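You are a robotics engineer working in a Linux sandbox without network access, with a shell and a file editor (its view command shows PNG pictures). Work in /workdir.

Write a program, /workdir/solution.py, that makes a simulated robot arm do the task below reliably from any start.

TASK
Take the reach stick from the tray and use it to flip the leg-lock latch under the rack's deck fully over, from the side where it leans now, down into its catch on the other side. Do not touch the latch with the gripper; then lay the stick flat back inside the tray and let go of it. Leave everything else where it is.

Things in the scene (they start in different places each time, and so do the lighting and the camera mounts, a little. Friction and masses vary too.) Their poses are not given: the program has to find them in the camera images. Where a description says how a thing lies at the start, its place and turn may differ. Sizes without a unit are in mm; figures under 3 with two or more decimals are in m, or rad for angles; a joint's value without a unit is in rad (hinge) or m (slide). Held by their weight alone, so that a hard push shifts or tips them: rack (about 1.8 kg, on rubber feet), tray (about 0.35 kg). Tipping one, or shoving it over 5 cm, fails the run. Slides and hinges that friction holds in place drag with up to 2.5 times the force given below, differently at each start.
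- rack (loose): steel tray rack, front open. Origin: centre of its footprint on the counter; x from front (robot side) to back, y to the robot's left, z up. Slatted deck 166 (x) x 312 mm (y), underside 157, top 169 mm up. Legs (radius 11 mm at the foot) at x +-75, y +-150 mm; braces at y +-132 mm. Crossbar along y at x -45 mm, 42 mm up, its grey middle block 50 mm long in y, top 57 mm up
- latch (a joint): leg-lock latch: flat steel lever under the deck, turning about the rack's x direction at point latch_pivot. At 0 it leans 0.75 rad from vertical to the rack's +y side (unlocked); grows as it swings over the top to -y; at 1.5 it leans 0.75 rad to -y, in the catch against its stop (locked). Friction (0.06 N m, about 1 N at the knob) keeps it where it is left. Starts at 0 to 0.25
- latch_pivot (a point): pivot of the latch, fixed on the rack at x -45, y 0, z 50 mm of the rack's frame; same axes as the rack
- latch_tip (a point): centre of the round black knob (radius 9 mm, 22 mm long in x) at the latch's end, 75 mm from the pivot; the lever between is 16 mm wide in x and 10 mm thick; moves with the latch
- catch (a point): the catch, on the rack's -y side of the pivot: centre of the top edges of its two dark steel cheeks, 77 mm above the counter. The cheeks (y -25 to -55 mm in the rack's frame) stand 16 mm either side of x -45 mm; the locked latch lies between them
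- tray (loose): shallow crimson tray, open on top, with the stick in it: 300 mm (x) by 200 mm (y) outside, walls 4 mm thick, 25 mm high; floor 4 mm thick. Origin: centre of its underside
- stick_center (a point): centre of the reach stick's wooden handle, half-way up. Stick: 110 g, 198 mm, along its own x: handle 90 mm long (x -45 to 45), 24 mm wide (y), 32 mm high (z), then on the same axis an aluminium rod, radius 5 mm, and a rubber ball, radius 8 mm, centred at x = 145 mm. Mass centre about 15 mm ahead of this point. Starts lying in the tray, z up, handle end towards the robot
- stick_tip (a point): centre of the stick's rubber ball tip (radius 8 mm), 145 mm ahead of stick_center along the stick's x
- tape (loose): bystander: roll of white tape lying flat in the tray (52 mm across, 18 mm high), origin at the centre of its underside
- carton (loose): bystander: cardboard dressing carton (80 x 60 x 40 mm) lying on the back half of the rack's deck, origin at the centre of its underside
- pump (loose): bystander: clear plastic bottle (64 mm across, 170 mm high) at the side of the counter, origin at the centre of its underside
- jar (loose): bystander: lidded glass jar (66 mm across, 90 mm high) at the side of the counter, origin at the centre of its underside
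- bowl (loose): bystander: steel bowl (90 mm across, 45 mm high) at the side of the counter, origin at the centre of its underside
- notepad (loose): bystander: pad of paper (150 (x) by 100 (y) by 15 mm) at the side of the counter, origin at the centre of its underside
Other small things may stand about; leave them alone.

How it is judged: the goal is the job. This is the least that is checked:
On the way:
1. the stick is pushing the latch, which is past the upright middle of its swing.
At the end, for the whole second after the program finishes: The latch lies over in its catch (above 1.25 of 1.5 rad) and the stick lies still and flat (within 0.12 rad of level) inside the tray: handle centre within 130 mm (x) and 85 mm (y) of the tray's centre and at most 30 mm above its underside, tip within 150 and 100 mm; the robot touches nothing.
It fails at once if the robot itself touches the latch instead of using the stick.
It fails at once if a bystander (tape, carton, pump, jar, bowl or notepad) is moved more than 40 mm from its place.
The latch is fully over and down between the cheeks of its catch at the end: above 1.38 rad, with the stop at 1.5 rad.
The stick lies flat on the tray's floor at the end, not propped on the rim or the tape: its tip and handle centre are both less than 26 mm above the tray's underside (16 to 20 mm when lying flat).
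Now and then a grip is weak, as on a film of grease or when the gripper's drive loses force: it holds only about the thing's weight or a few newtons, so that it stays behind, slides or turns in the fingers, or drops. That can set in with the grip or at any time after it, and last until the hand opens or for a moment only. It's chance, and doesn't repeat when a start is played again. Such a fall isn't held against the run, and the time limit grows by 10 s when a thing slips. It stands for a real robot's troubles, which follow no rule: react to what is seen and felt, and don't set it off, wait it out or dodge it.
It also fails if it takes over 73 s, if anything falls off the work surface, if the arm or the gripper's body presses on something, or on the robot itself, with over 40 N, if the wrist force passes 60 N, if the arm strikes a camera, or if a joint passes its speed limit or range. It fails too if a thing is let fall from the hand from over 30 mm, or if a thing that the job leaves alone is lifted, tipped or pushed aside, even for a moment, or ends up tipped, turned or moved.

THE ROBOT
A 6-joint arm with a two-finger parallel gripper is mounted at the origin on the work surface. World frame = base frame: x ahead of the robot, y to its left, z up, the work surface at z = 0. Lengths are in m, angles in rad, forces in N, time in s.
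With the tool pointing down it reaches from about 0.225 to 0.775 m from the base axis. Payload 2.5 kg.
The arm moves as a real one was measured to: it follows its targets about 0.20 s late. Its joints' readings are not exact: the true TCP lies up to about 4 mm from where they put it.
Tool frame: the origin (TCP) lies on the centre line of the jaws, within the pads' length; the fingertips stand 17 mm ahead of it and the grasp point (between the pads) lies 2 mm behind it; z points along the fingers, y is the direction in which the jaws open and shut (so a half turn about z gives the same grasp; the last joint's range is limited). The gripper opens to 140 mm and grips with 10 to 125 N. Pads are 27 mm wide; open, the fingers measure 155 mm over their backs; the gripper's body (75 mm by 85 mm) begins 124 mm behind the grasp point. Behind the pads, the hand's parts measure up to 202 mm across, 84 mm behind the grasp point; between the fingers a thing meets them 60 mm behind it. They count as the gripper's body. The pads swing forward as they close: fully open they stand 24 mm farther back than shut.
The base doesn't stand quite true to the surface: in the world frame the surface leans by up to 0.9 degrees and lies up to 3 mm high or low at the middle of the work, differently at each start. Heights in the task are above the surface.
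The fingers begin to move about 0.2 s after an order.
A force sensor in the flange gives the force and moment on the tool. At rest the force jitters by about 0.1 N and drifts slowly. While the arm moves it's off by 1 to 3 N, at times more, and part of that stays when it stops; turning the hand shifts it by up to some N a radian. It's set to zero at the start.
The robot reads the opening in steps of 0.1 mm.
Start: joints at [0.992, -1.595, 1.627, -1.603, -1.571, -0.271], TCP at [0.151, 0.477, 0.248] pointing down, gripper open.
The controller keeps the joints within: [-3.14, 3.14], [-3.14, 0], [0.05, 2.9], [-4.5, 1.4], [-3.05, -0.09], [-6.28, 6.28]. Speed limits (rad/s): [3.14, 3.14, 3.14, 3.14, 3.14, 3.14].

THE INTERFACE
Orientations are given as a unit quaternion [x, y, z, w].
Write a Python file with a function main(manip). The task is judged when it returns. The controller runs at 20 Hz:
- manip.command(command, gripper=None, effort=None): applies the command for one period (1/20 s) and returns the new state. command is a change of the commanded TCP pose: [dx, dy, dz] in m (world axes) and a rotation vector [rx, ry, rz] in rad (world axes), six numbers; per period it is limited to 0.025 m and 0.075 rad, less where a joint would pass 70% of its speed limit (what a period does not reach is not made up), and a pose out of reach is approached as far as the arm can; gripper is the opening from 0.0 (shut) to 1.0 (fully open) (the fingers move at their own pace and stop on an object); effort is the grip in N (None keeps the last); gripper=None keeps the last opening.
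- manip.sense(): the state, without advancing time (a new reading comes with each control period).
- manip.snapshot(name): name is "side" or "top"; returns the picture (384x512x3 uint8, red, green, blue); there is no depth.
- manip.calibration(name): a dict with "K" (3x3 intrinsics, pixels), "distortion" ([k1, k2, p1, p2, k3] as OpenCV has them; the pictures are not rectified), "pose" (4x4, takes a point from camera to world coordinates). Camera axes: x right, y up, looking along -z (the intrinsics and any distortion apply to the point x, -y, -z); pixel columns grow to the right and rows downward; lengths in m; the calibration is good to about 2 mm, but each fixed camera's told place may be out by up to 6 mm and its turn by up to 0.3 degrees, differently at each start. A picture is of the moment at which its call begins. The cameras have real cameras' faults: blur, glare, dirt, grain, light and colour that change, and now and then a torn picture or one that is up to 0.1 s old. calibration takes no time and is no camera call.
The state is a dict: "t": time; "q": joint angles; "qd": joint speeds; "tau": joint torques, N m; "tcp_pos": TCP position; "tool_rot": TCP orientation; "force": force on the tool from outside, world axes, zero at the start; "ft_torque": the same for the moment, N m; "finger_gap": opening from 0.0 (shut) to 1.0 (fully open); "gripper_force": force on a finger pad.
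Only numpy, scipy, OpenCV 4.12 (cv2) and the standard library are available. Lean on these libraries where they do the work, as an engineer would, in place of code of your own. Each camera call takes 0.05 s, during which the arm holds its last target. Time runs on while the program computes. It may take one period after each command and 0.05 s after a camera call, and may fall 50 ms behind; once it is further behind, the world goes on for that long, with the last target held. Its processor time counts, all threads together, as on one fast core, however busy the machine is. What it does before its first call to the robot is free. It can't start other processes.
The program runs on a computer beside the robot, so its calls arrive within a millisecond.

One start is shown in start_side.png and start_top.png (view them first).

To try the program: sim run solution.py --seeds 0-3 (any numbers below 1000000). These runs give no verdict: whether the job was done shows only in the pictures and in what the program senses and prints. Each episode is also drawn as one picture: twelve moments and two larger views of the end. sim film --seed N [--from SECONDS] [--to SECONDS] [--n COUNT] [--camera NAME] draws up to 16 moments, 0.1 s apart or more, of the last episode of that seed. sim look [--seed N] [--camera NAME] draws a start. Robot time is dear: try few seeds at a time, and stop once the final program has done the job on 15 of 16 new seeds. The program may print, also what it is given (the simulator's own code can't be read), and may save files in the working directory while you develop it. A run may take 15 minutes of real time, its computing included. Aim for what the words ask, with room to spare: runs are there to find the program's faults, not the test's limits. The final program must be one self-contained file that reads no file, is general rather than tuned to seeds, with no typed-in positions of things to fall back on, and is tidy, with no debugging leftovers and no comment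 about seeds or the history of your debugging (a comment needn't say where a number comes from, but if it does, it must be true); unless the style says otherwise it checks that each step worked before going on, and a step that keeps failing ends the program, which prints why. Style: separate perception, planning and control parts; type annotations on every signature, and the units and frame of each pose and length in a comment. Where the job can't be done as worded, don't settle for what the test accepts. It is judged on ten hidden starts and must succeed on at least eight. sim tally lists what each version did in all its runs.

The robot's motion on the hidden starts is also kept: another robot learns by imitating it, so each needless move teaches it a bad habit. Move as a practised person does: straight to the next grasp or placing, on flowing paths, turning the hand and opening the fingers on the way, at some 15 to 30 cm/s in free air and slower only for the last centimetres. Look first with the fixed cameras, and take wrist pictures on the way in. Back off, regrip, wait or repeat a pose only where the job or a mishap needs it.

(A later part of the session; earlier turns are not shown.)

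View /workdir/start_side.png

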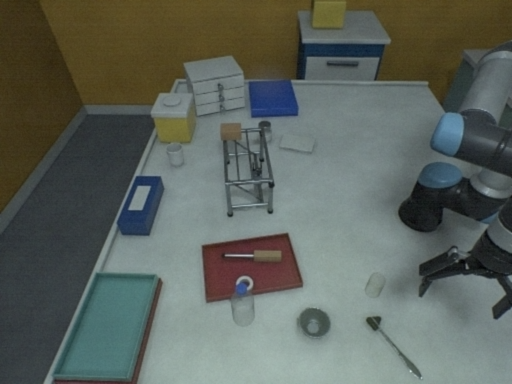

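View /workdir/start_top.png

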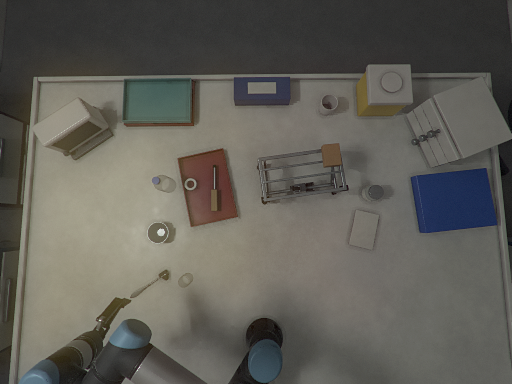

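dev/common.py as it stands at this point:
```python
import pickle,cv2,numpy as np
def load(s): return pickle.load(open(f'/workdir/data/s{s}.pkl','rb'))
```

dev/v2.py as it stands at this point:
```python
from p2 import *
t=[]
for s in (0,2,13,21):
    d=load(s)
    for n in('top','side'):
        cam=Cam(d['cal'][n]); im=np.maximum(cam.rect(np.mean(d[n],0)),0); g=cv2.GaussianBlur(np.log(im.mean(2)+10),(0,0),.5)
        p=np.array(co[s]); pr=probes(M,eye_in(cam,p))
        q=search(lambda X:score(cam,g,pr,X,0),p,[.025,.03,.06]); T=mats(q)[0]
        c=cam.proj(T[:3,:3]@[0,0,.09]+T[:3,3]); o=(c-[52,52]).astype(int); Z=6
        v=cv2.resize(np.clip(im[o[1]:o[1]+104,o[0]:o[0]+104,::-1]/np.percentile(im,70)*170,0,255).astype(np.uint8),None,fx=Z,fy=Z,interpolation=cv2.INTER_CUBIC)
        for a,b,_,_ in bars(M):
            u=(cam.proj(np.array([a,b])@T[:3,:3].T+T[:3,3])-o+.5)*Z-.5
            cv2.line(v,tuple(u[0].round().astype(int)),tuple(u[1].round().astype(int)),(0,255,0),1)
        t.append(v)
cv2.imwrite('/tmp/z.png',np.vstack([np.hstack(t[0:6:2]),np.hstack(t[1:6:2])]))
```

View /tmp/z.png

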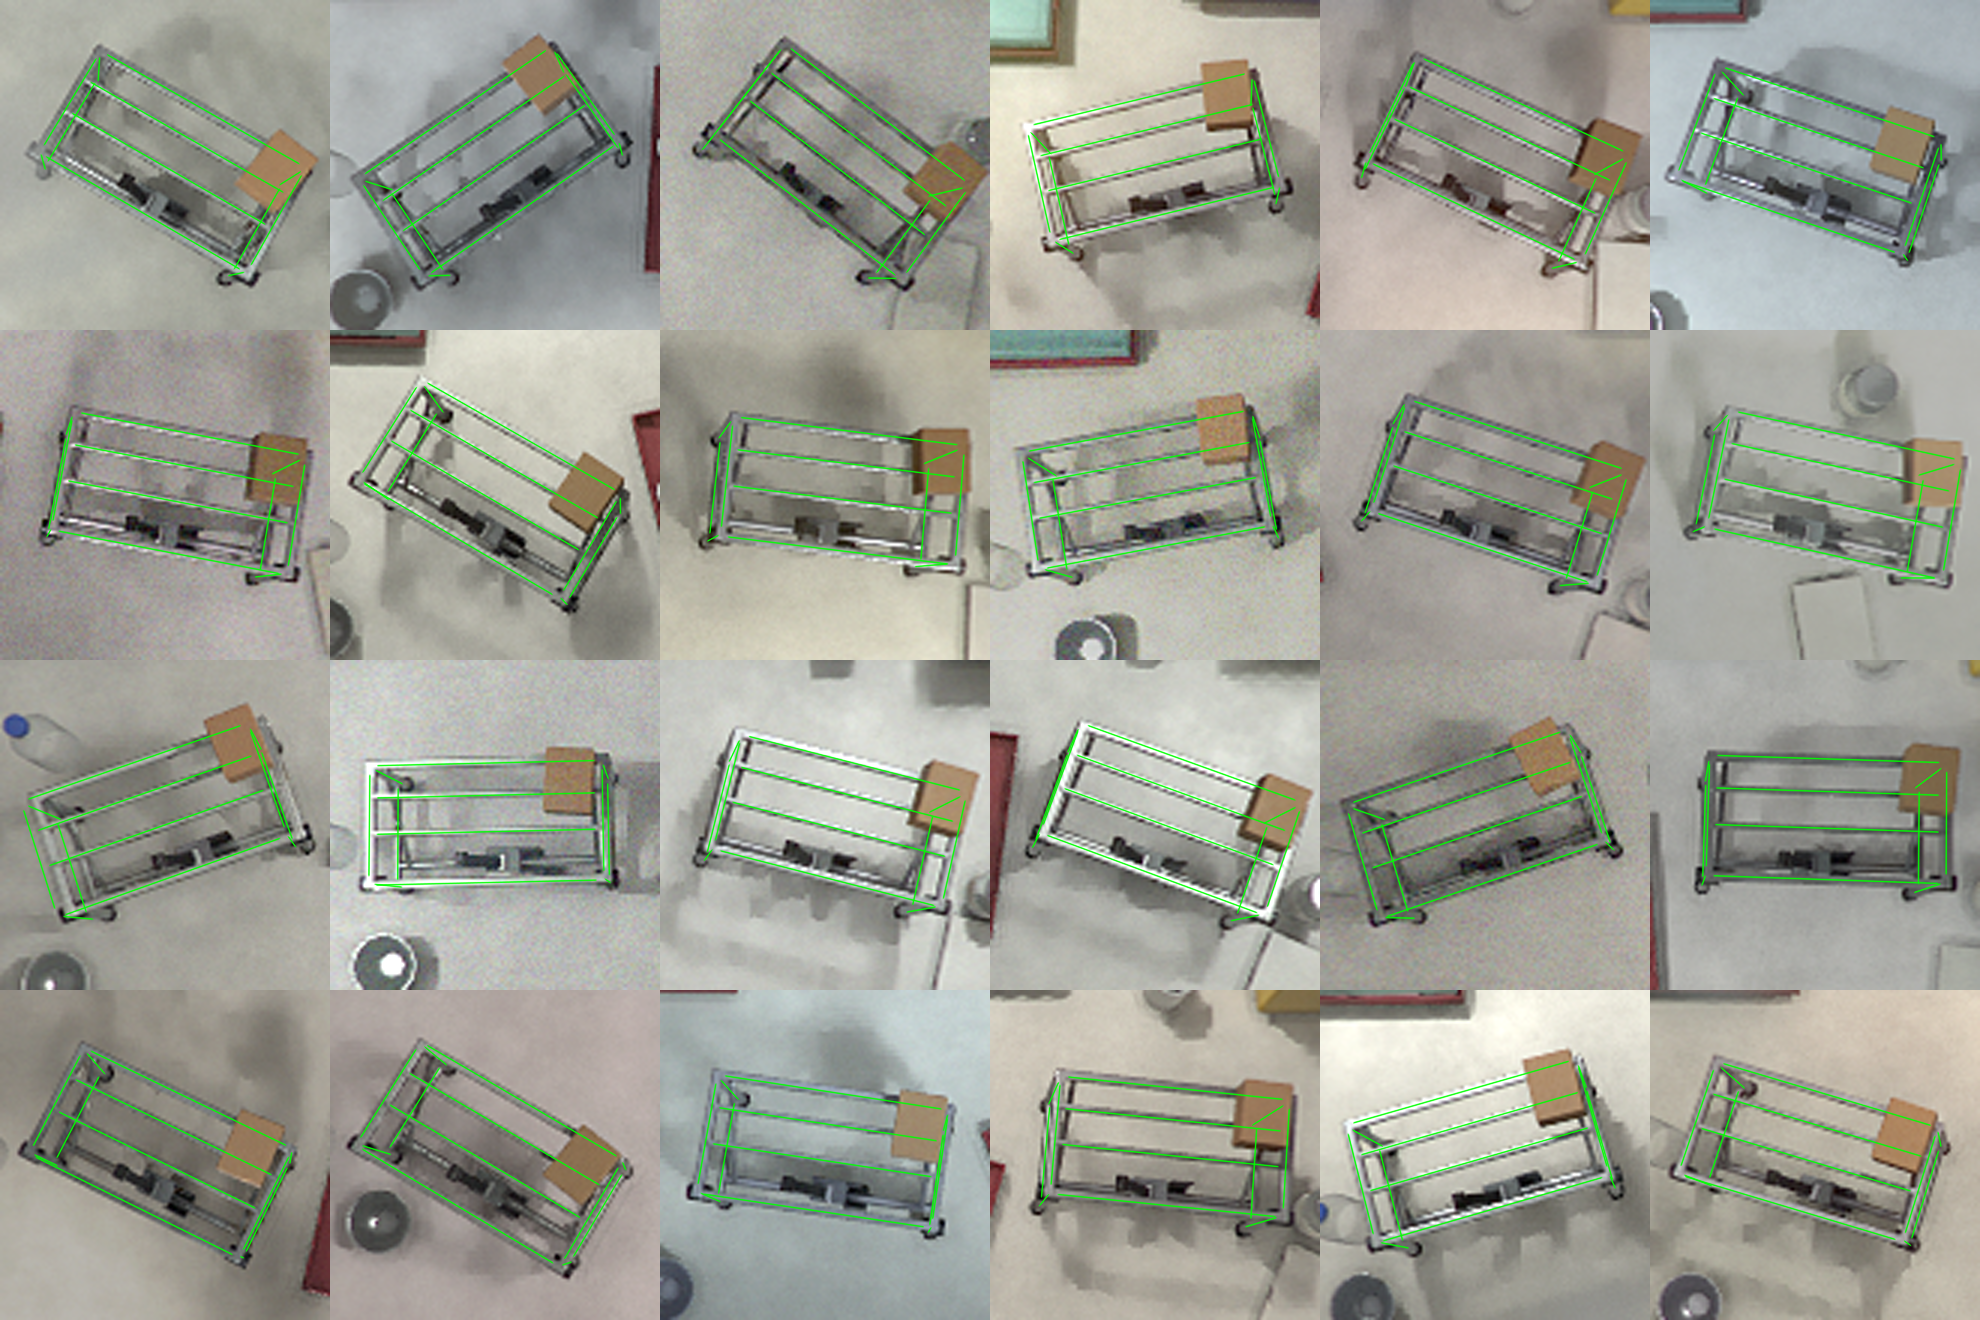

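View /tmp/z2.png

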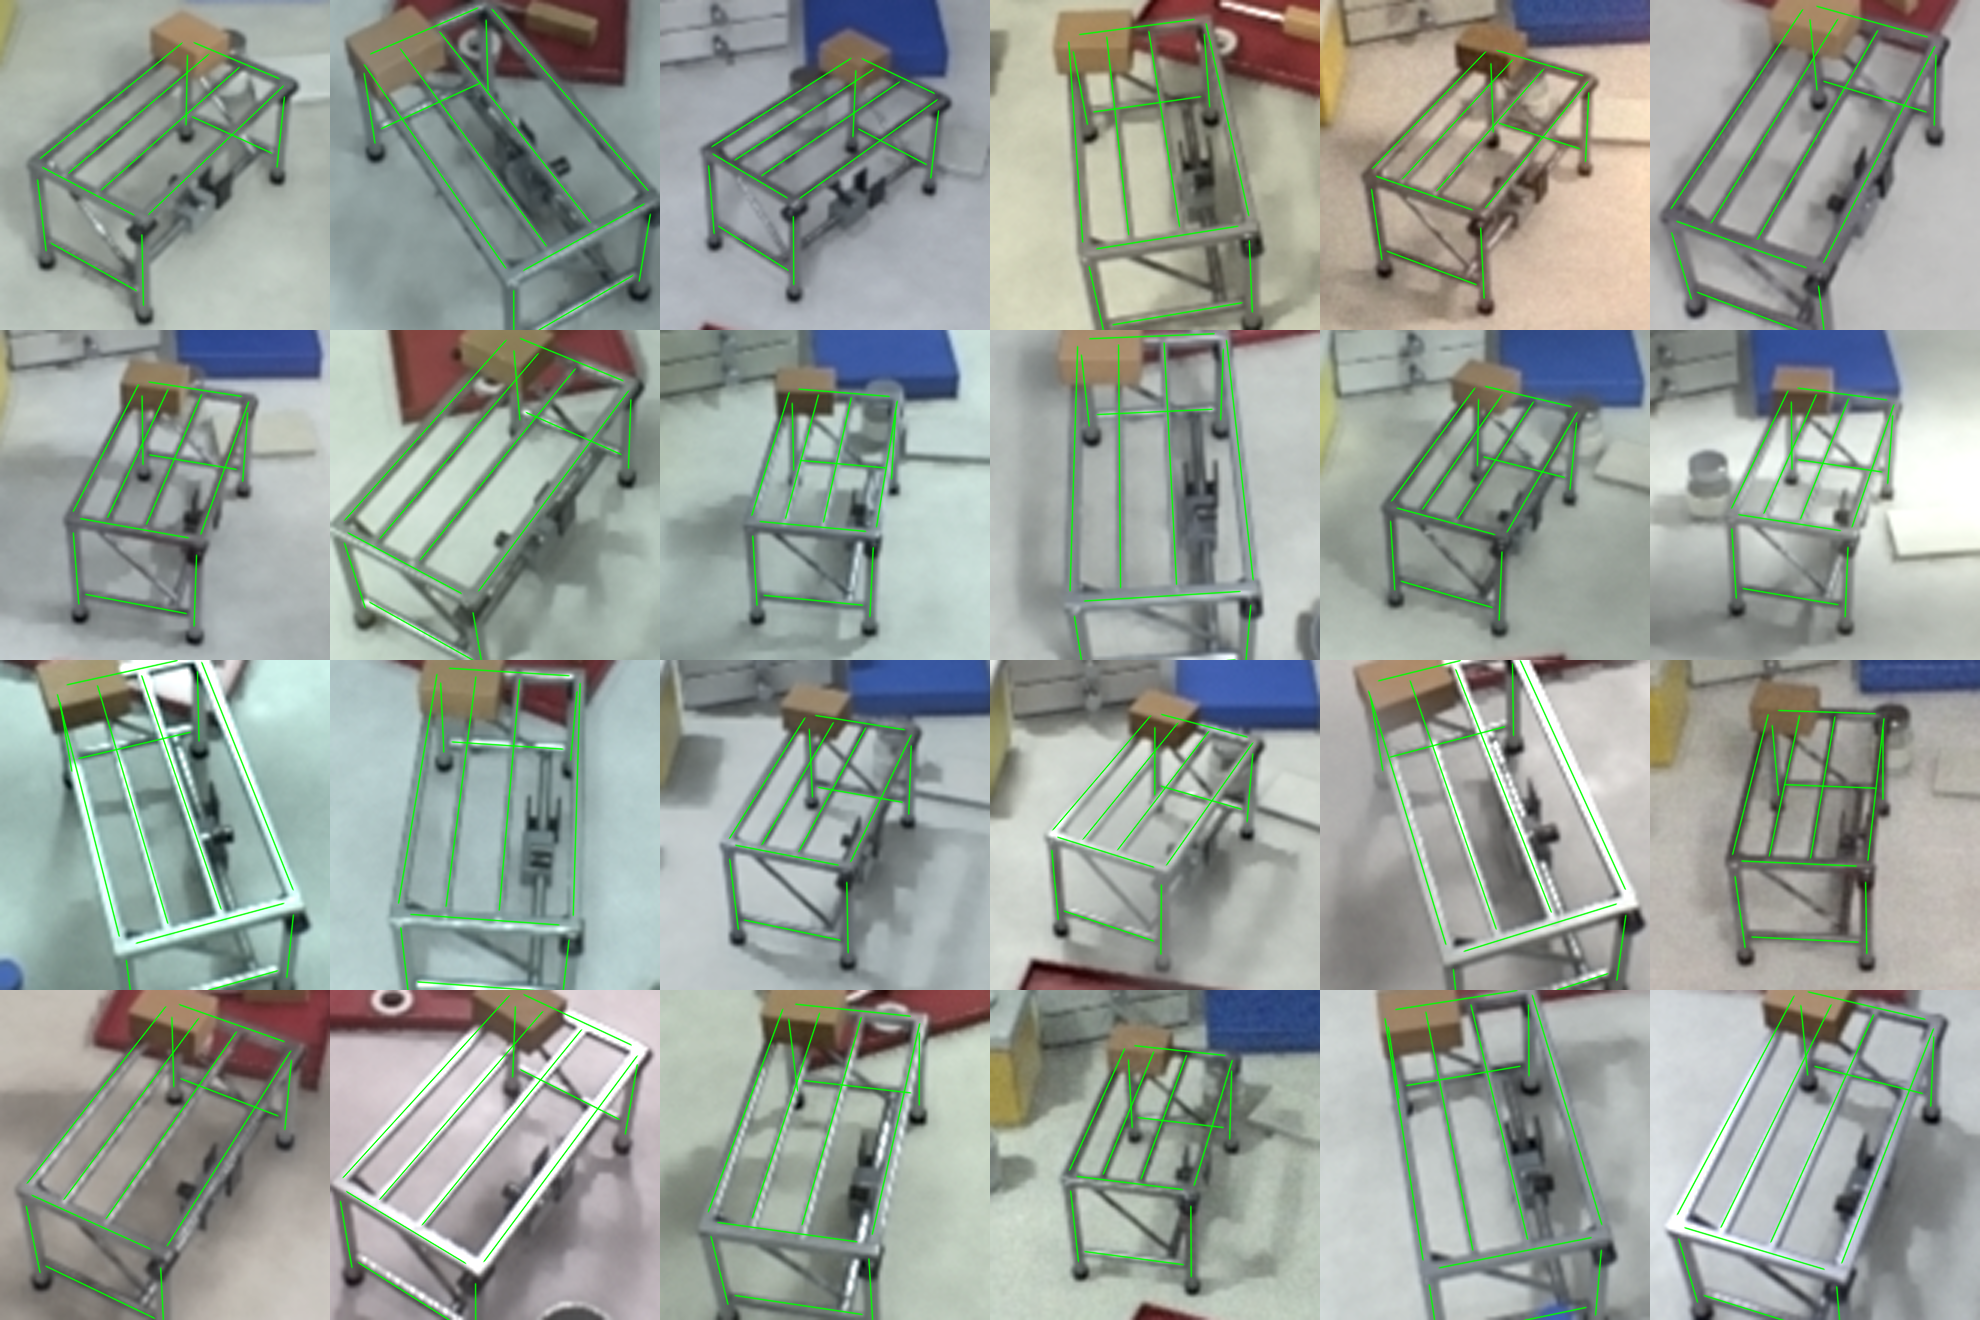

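```bash
cd /workdir/dev; cat > t1.py <<'E'
from common import *
import time,sol0 as S
cv2.setNumThreads(1); np.set_printoptions(suppress=True,linewidth=200)
tiles=[];t2=[]
frame=np.array([(x,y,.168) for x in(-.077,.077) for y in np.linspace(-.06,.14,8)]+[(x,y,.168) for y in(-.15,.15) for x in np.linspace(-.06,.06 if y>0 else 0,12)])
for s in range(24):
    d=load(s); cams=[S.Camera(d['cal'][n]) for n in('top','side')]
    V=[S.View(c,d[n]) for c,n in zip(cams,('top','side'))]
    tray=S.align_cameras(V,S.find_tray(V[0])); rack=S.find_rack(V); st=S.find_stick(V,rack)[0][0]
    img=np.full((220,320,3),255,np.uint8); ys=np.linspace(-.025,.025,101)
    poses=np.array([[*S.to_world(rack,(0,y,0)),rack[3],0] for y in ys])
    for v,o in zip(V,(100,210)):
        pr=S.bar_probes(S.RACK_BARS,S.to_local(rack,v.camera.eye),.06)
        a=S.bar_score(v,poses,pr); f=v.sample('dark',poses,frame); u=-np.minimum(np.abs(f-np.median(f[:,:16],axis=1,keepdims=True)),.3).mean(1)
        for c,sc,col in((a,150,(0,0,0)),(u,500,(0,0,255))):
            cv2.polylines(img,[np.c_[160+ys*6000,o-80-(c-c.max())*sc].astype(np.int32)],False,col)
    cv2.line(img,(160,0),(160,220),(0,200,0)); cv2.putText(img,str(s),(0,15),0,.5,(0,0,0)); tiles.append(img)
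    if s<12:
      col=[]
      for n,c in zip(('top','side'),cams):
        im=cv2.remap(d[n][0],*c.maps,cv2.INTER_CUBIC); pr=lambda p:(lambda h:h[...,:2]/h[...,2:])(np.asarray(p)@c.projection[:,:3].T+c.projection[:,3])
        o=(pr(S.to_world(st,(.05,0,0)))-32).astype(int); Z=5
        v=cv2.resize(np.clip(im[o[1]:o[1]+64,o[0]:o[0]+64,::-1]/np.percentile(im,70)*220,0,255).astype(np.uint8),None,fx=Z,fy=Z,interpolation=cv2.INTER_CUBIC)
        for u in (pr(S.to_world(st,np.vstack([S.box_corners((0,0,0),S.HANDLE_HALF),[(.145,0,0),(.1,0,0),(.06,0,0)]])))-o+.5)*Z-.5: cv2.circle(v,tuple(u.round().astype(int)),1,(0,255,0),-1)
        col.append(v)
      t2.append(np.vstack(col))
cv2.imwrite('/tmp/z.png',np.vstack([np.hstack(tiles[i:i+6]) for i in range(0,24,6)]))
cv2.imwrite('/tmp/z2.png',np.vstack([np.hstack(t2[i:i+6]) for i in range(0,12,6)]))
E
OPENBLAS_NUM_THREADS=1 python3 t1.py
```

View /tmp/z.png

View /tmp/z2.png

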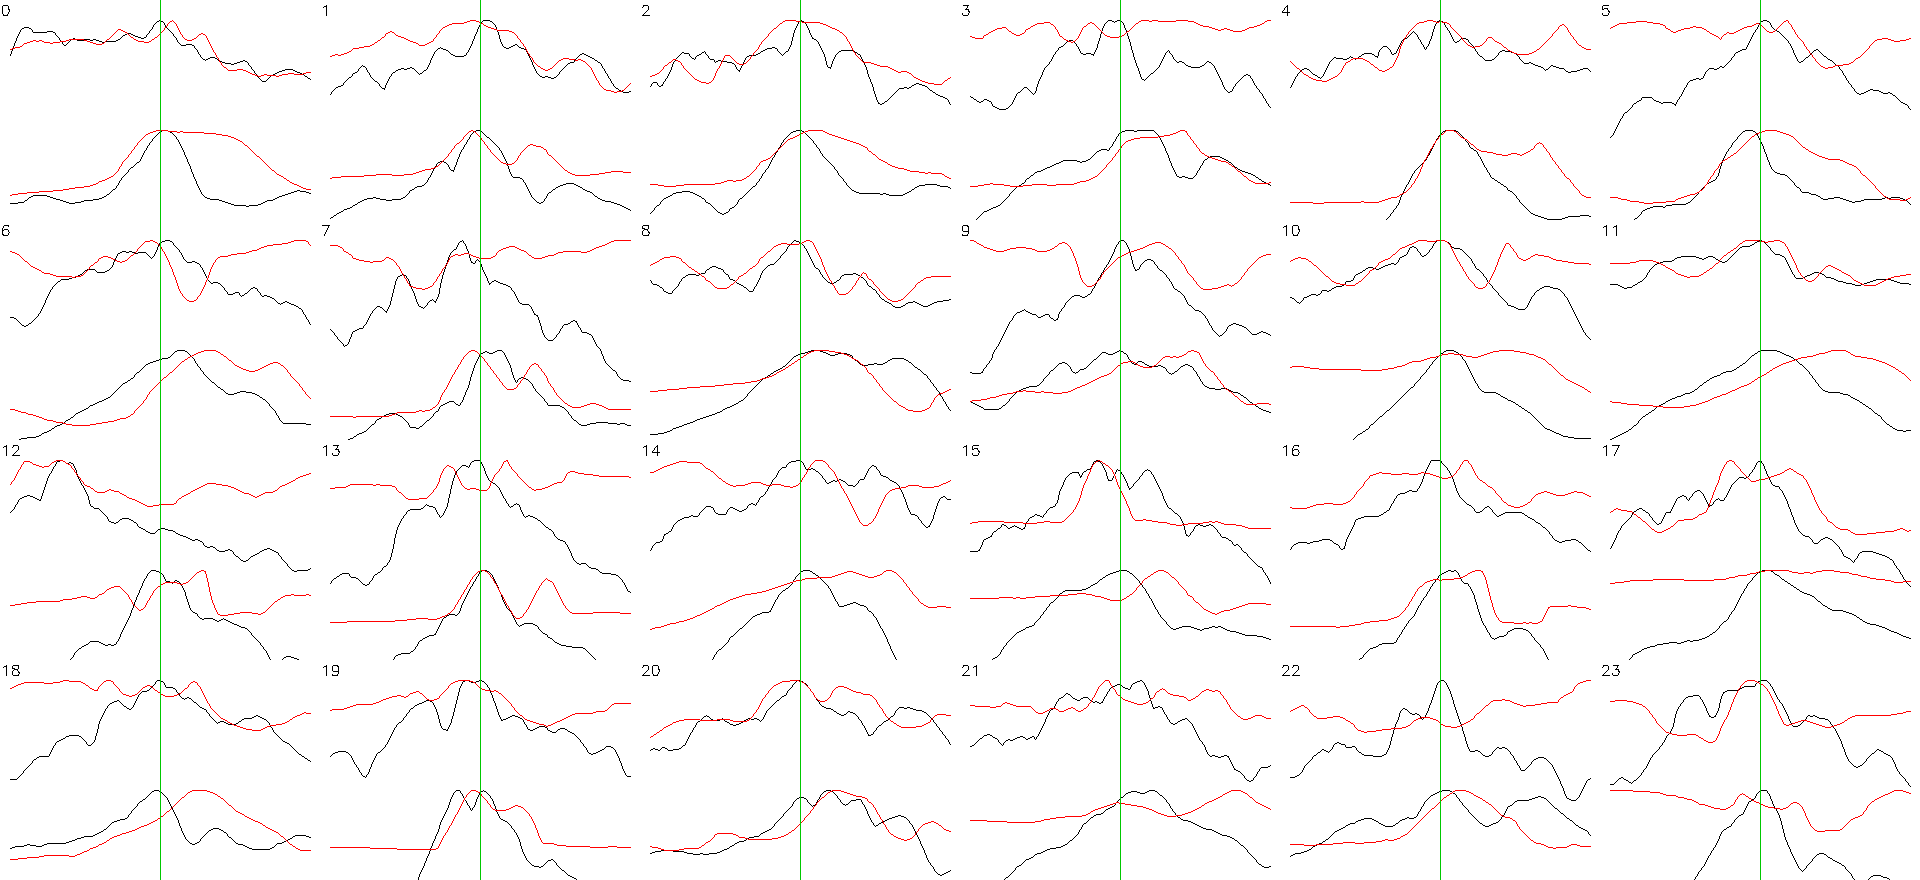

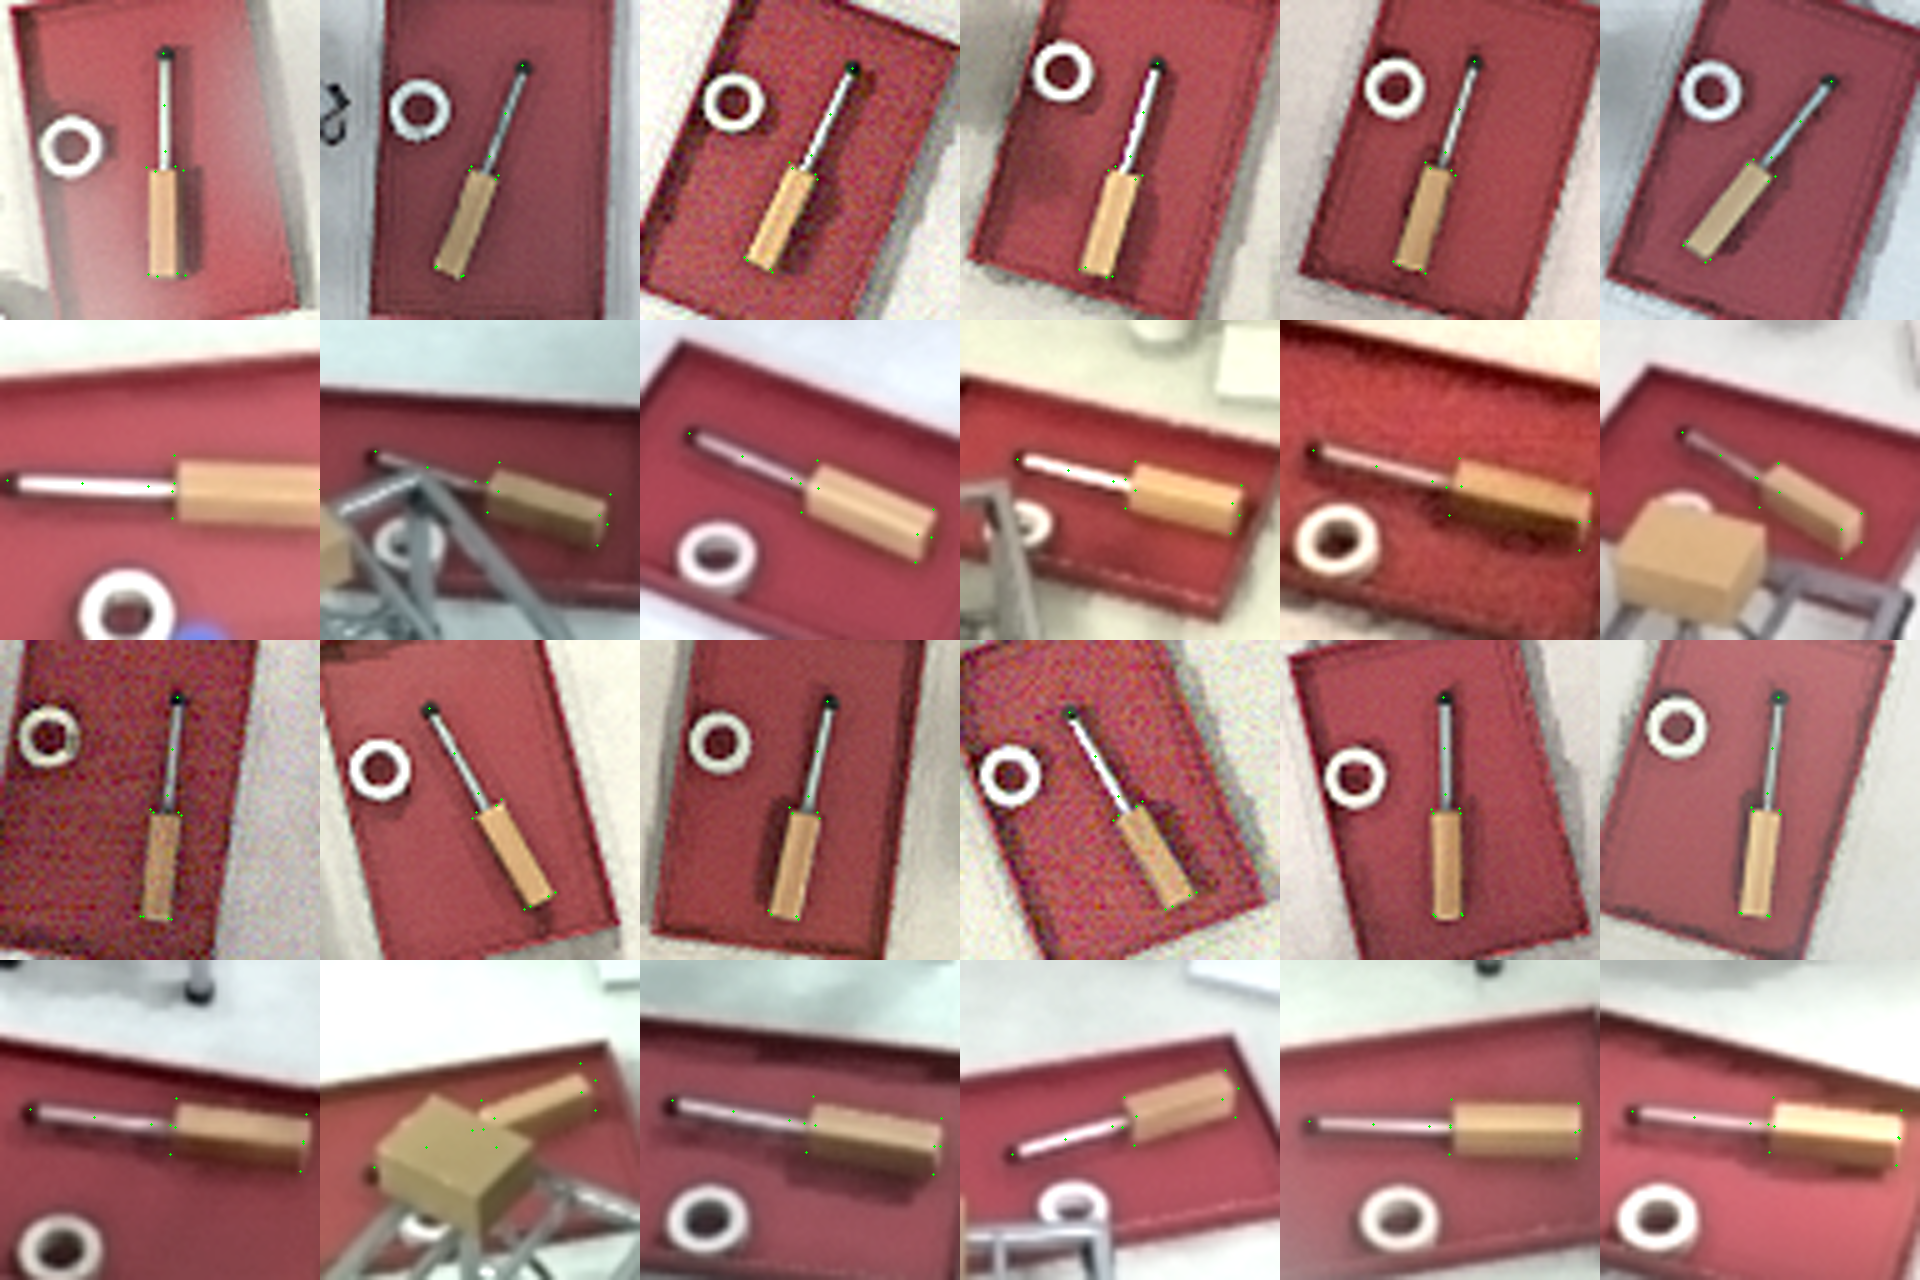

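```bash
cd /workdir/dev; cat > t2.py <<'E'
from common import *
import time,sol0 as S
cv2.setNumThreads(1); np.set_printoptions(suppress=True,linewidth=200)
D=[]
for s in range(24):
    d=load(s); cams=[S.Camera(d['cal'][n]) for n in('top','side')]
    V=[S.View(c,d[n]) for c,n in zip(cams,('top','side'))]
    f0=[c.frame.copy() for c in cams]; tr0=S.find_tray(V[0])
    tray=S.align_cameras(V,tr0); st=S.find_stick(V,None)[0][0]
    for c,f in zip(cams,f0): c.frame=f
    rgb=[]
    for c,n in zip(cams,('top','side')):
        p=cv2.remap(np.median(d[n],0).astype(np.float32),*c.maps,cv2.INTER_CUBIC); rgb.append(cv2.GaussianBlur(p/np.median(p[100:300:4,130:400:4].reshape(-1,3),axis=0),(3,3),.5))
    D.append((V,tr0,st,rgb))
for half in [(.045,.012,.016),(.045,.011,.0145),(.045,.0105,.0135),(.045,.01,.012)]:
    R=[];sc=[]
    for V,tr,st,_ in D:
        o=[S.maximise(S.stick_scorer([v],st,np.array(half)),st,(.012,.012,0,.08,0)) for v in V]; R.append(o[1][0]-o[0][0]); sc.append([a[1] for a in o])
    R=np.array(R)*1e3; print(half,np.mean(sc,0).round(3),np.median(R,0).round(1),R.std(0).round(1))
    if half[1]==.0105: ref=R
for name,fn in dict(rg=lambda r,g,b:r-g,r2gb=lambda r,g,b:r-2*g+b,n3=lambda r,g,b:(r-2*g+b)/((r+g+b)/3+.3),n0=lambda r,g,b:(r-2*g+b)/((r+g+b)/3+.05)).items():
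  for reach in(.0025,.004):
   for sc in (.05,.2):
    S.EDGE_REACH=reach; R=[]
    for V,tr,st,rgb in D:
        o=[]
        for v,p in zip(V,rgb):
            v.channels['crimson']=fn(*cv2.split(p)).astype(np.float32)
            pr=S.outline_probes(S.box_corners((0,0,.0125),(.15,.1,.0125)),S.to_local(tr,v.camera.eye),128)
            o.append(S.maximise(lambda P:S.patch_score(v,'crimson',P,pr,sc),tr,(.025,.025,0,.06,0),count=120)[0])
        R.append(o[1]-o[0])
    R=np.array(R)*1e3; e=R-ref; print(name,reach,sc,np.median(e,0)[:2].round(1),e.std(0)[:2].round(1),R[:,3].mean().round(1),R[:,3].std().round(1),e[:,1].round().astype(int))
E
OPENBLAS_NUM_THREADS=1 python3 t2.py
```

```text
(0.045, 0.012, 0.016) [4.236 2.906] [ 0.3 -6.3  0.  38.   0. ] [ 6.1  5.8  0.  27.7  0. ]
(0.045, 0.011, 0.0145) [4.219 2.887] [ 1.  -8.   0.  45.4  0. ] [ 6.3  6.4  0.  39.2  0. ]
(0.045, 0.0105, 0.0135) [4.17  2.867] [ 1.4 -8.3  0.  53.3  0. ] [ 6.4  7.   0.  39.   0. ]
(0.045, 0.01, 0.012) [4.09  2.831] [ 0.6 -7.4  0.  55.3  0. ] [ 6.5  6.8  0.  42.2  0. ]
rg 0.0025 0.05 [-0.4  3.2] [3.7 5.4] 6.0 11.8 [  0   1  -1  -8   9   7   3  -3   1   3   3   5 -11  -3  -1   4   9   4  14  10   2   1   7   7]
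rg 0.0025 0.2 [-0.6  3. ] [3.6 5.5] 5.4 11.3 [  1   0  -2  -8   9   8   3  -2   1   4   4   5 -10  -3  -1   3   9   4  14  10   2   1   6   8]
rg 0.004 0.05 [-0.3  3.4] [3.8 5.3] 5.9 12.3 [  0   0  -2  -7   8   7   3  -3   1   3   4   6 -10  -3  -1   4   9   4  13  10   2   1   7   8]
rg 0.004 0.2 [-0.6  3.4] [3.7 5.4] 5.9 11.1 [ 0  0 -2 -7  9  8  3 -2  0  4  4  5 -9 -3 -2  3  9  4 14 10  2  1  6  7]
r2gb 0.0025 0.05 [0.3 2.4] [3.  5.8] 7.0 12.4 [  1   0   0 -15   6   7   4  -1   1   3   2   4 -11  -2   0   2   7   4  11  10  -3  -1   6   7]
r2gb 0.0025 0.2 [0.5 2.1] [2.9 5.9] 5.3 10.8 [  1   1   0 -16   6   7   4  -1   1   3   2   3 -11  -3   0   2   8   4  12  10  -2  -1   4   7]
r2gb 0.004 0.05 [0.2 2.9] [3.3 5.5] 7.3 13.8 [  1   0  -1 -14   6   6   5  -2   0   3   3   4 -10  -2   0   3   7   4  11  10  -2  -1   6   6]
r2gb 0.004 0.2 [-0.1  2.8] [3.1 5.7] 6.7 10.9 [  1   0  -1 -15   6   7   5  -1   1   3   3   3 -10  -2  -1   3   8   3  11  10  -2  -1   5   7]
n3 0.0025 0.05 [-0.4 10.1] [5.  5.2] 8.7 13.0 [ 4 15  1 -1 11 15 10 16 10  8  9 10 13 14  6  5 15  5 18 14 20  7  8 14]
n3 0.0025 0.2 [-0.8 13.1] [5.1 5.5] 6.3 8.1 [ 6 16  1  3 13 17 13 19 12 13 13 11 13 16  8  4 17  5 20 16 21  6 14 17]
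n3 0.004 0.05 [-0.8  8.7] [4.7 4.7] 8.7 12.6 [ 4 13  1 -5 10 13  9 16  9  7  8 10  8 11  6  7 14  5 16 12 15  8  8 13]
n3 0.004 0.2 [-0.8 10.8] [4.4 5.3] 7.4 8.8 [ 4 16  2  0 11 16 10 18  9 10  9 11 13 15  6  5 15  5 19 14 21  8 12 15]
n0 0.0025 0.05 [-0.7 11.4] [5.4 5.5] 9.5 11.8 [ 5 15  2 -4 12 16 11 15 10 11 10 12 13 15  7  5 16  5 19 14 19  8  9 17]
n0 0.0025 0.2 [-1.  14.9] [5.5 5.2] 4.7 8.9 [ 7 17  2  4 13 19 14 17 13 15 15 16 13 17 10  4 18  7 21 17 21 14 16 18]
n0 0.004 0.05 [-0.2  9.7] [4.8 4.7] 7.4 11.3 [ 4 14  2 -5 10 14  9 15  9  8  9 11 12 13  6  8 14  5 16 13 15  8  9 13]
n0 0.004 0.2 [-0.7 12. ] [4.9 5.1] 8.1 11.7 [ 4 16  2  1 11 18 10 17 10 12 10 12 12 15  7  8 16  6 20 14 20  9 13 16]
```

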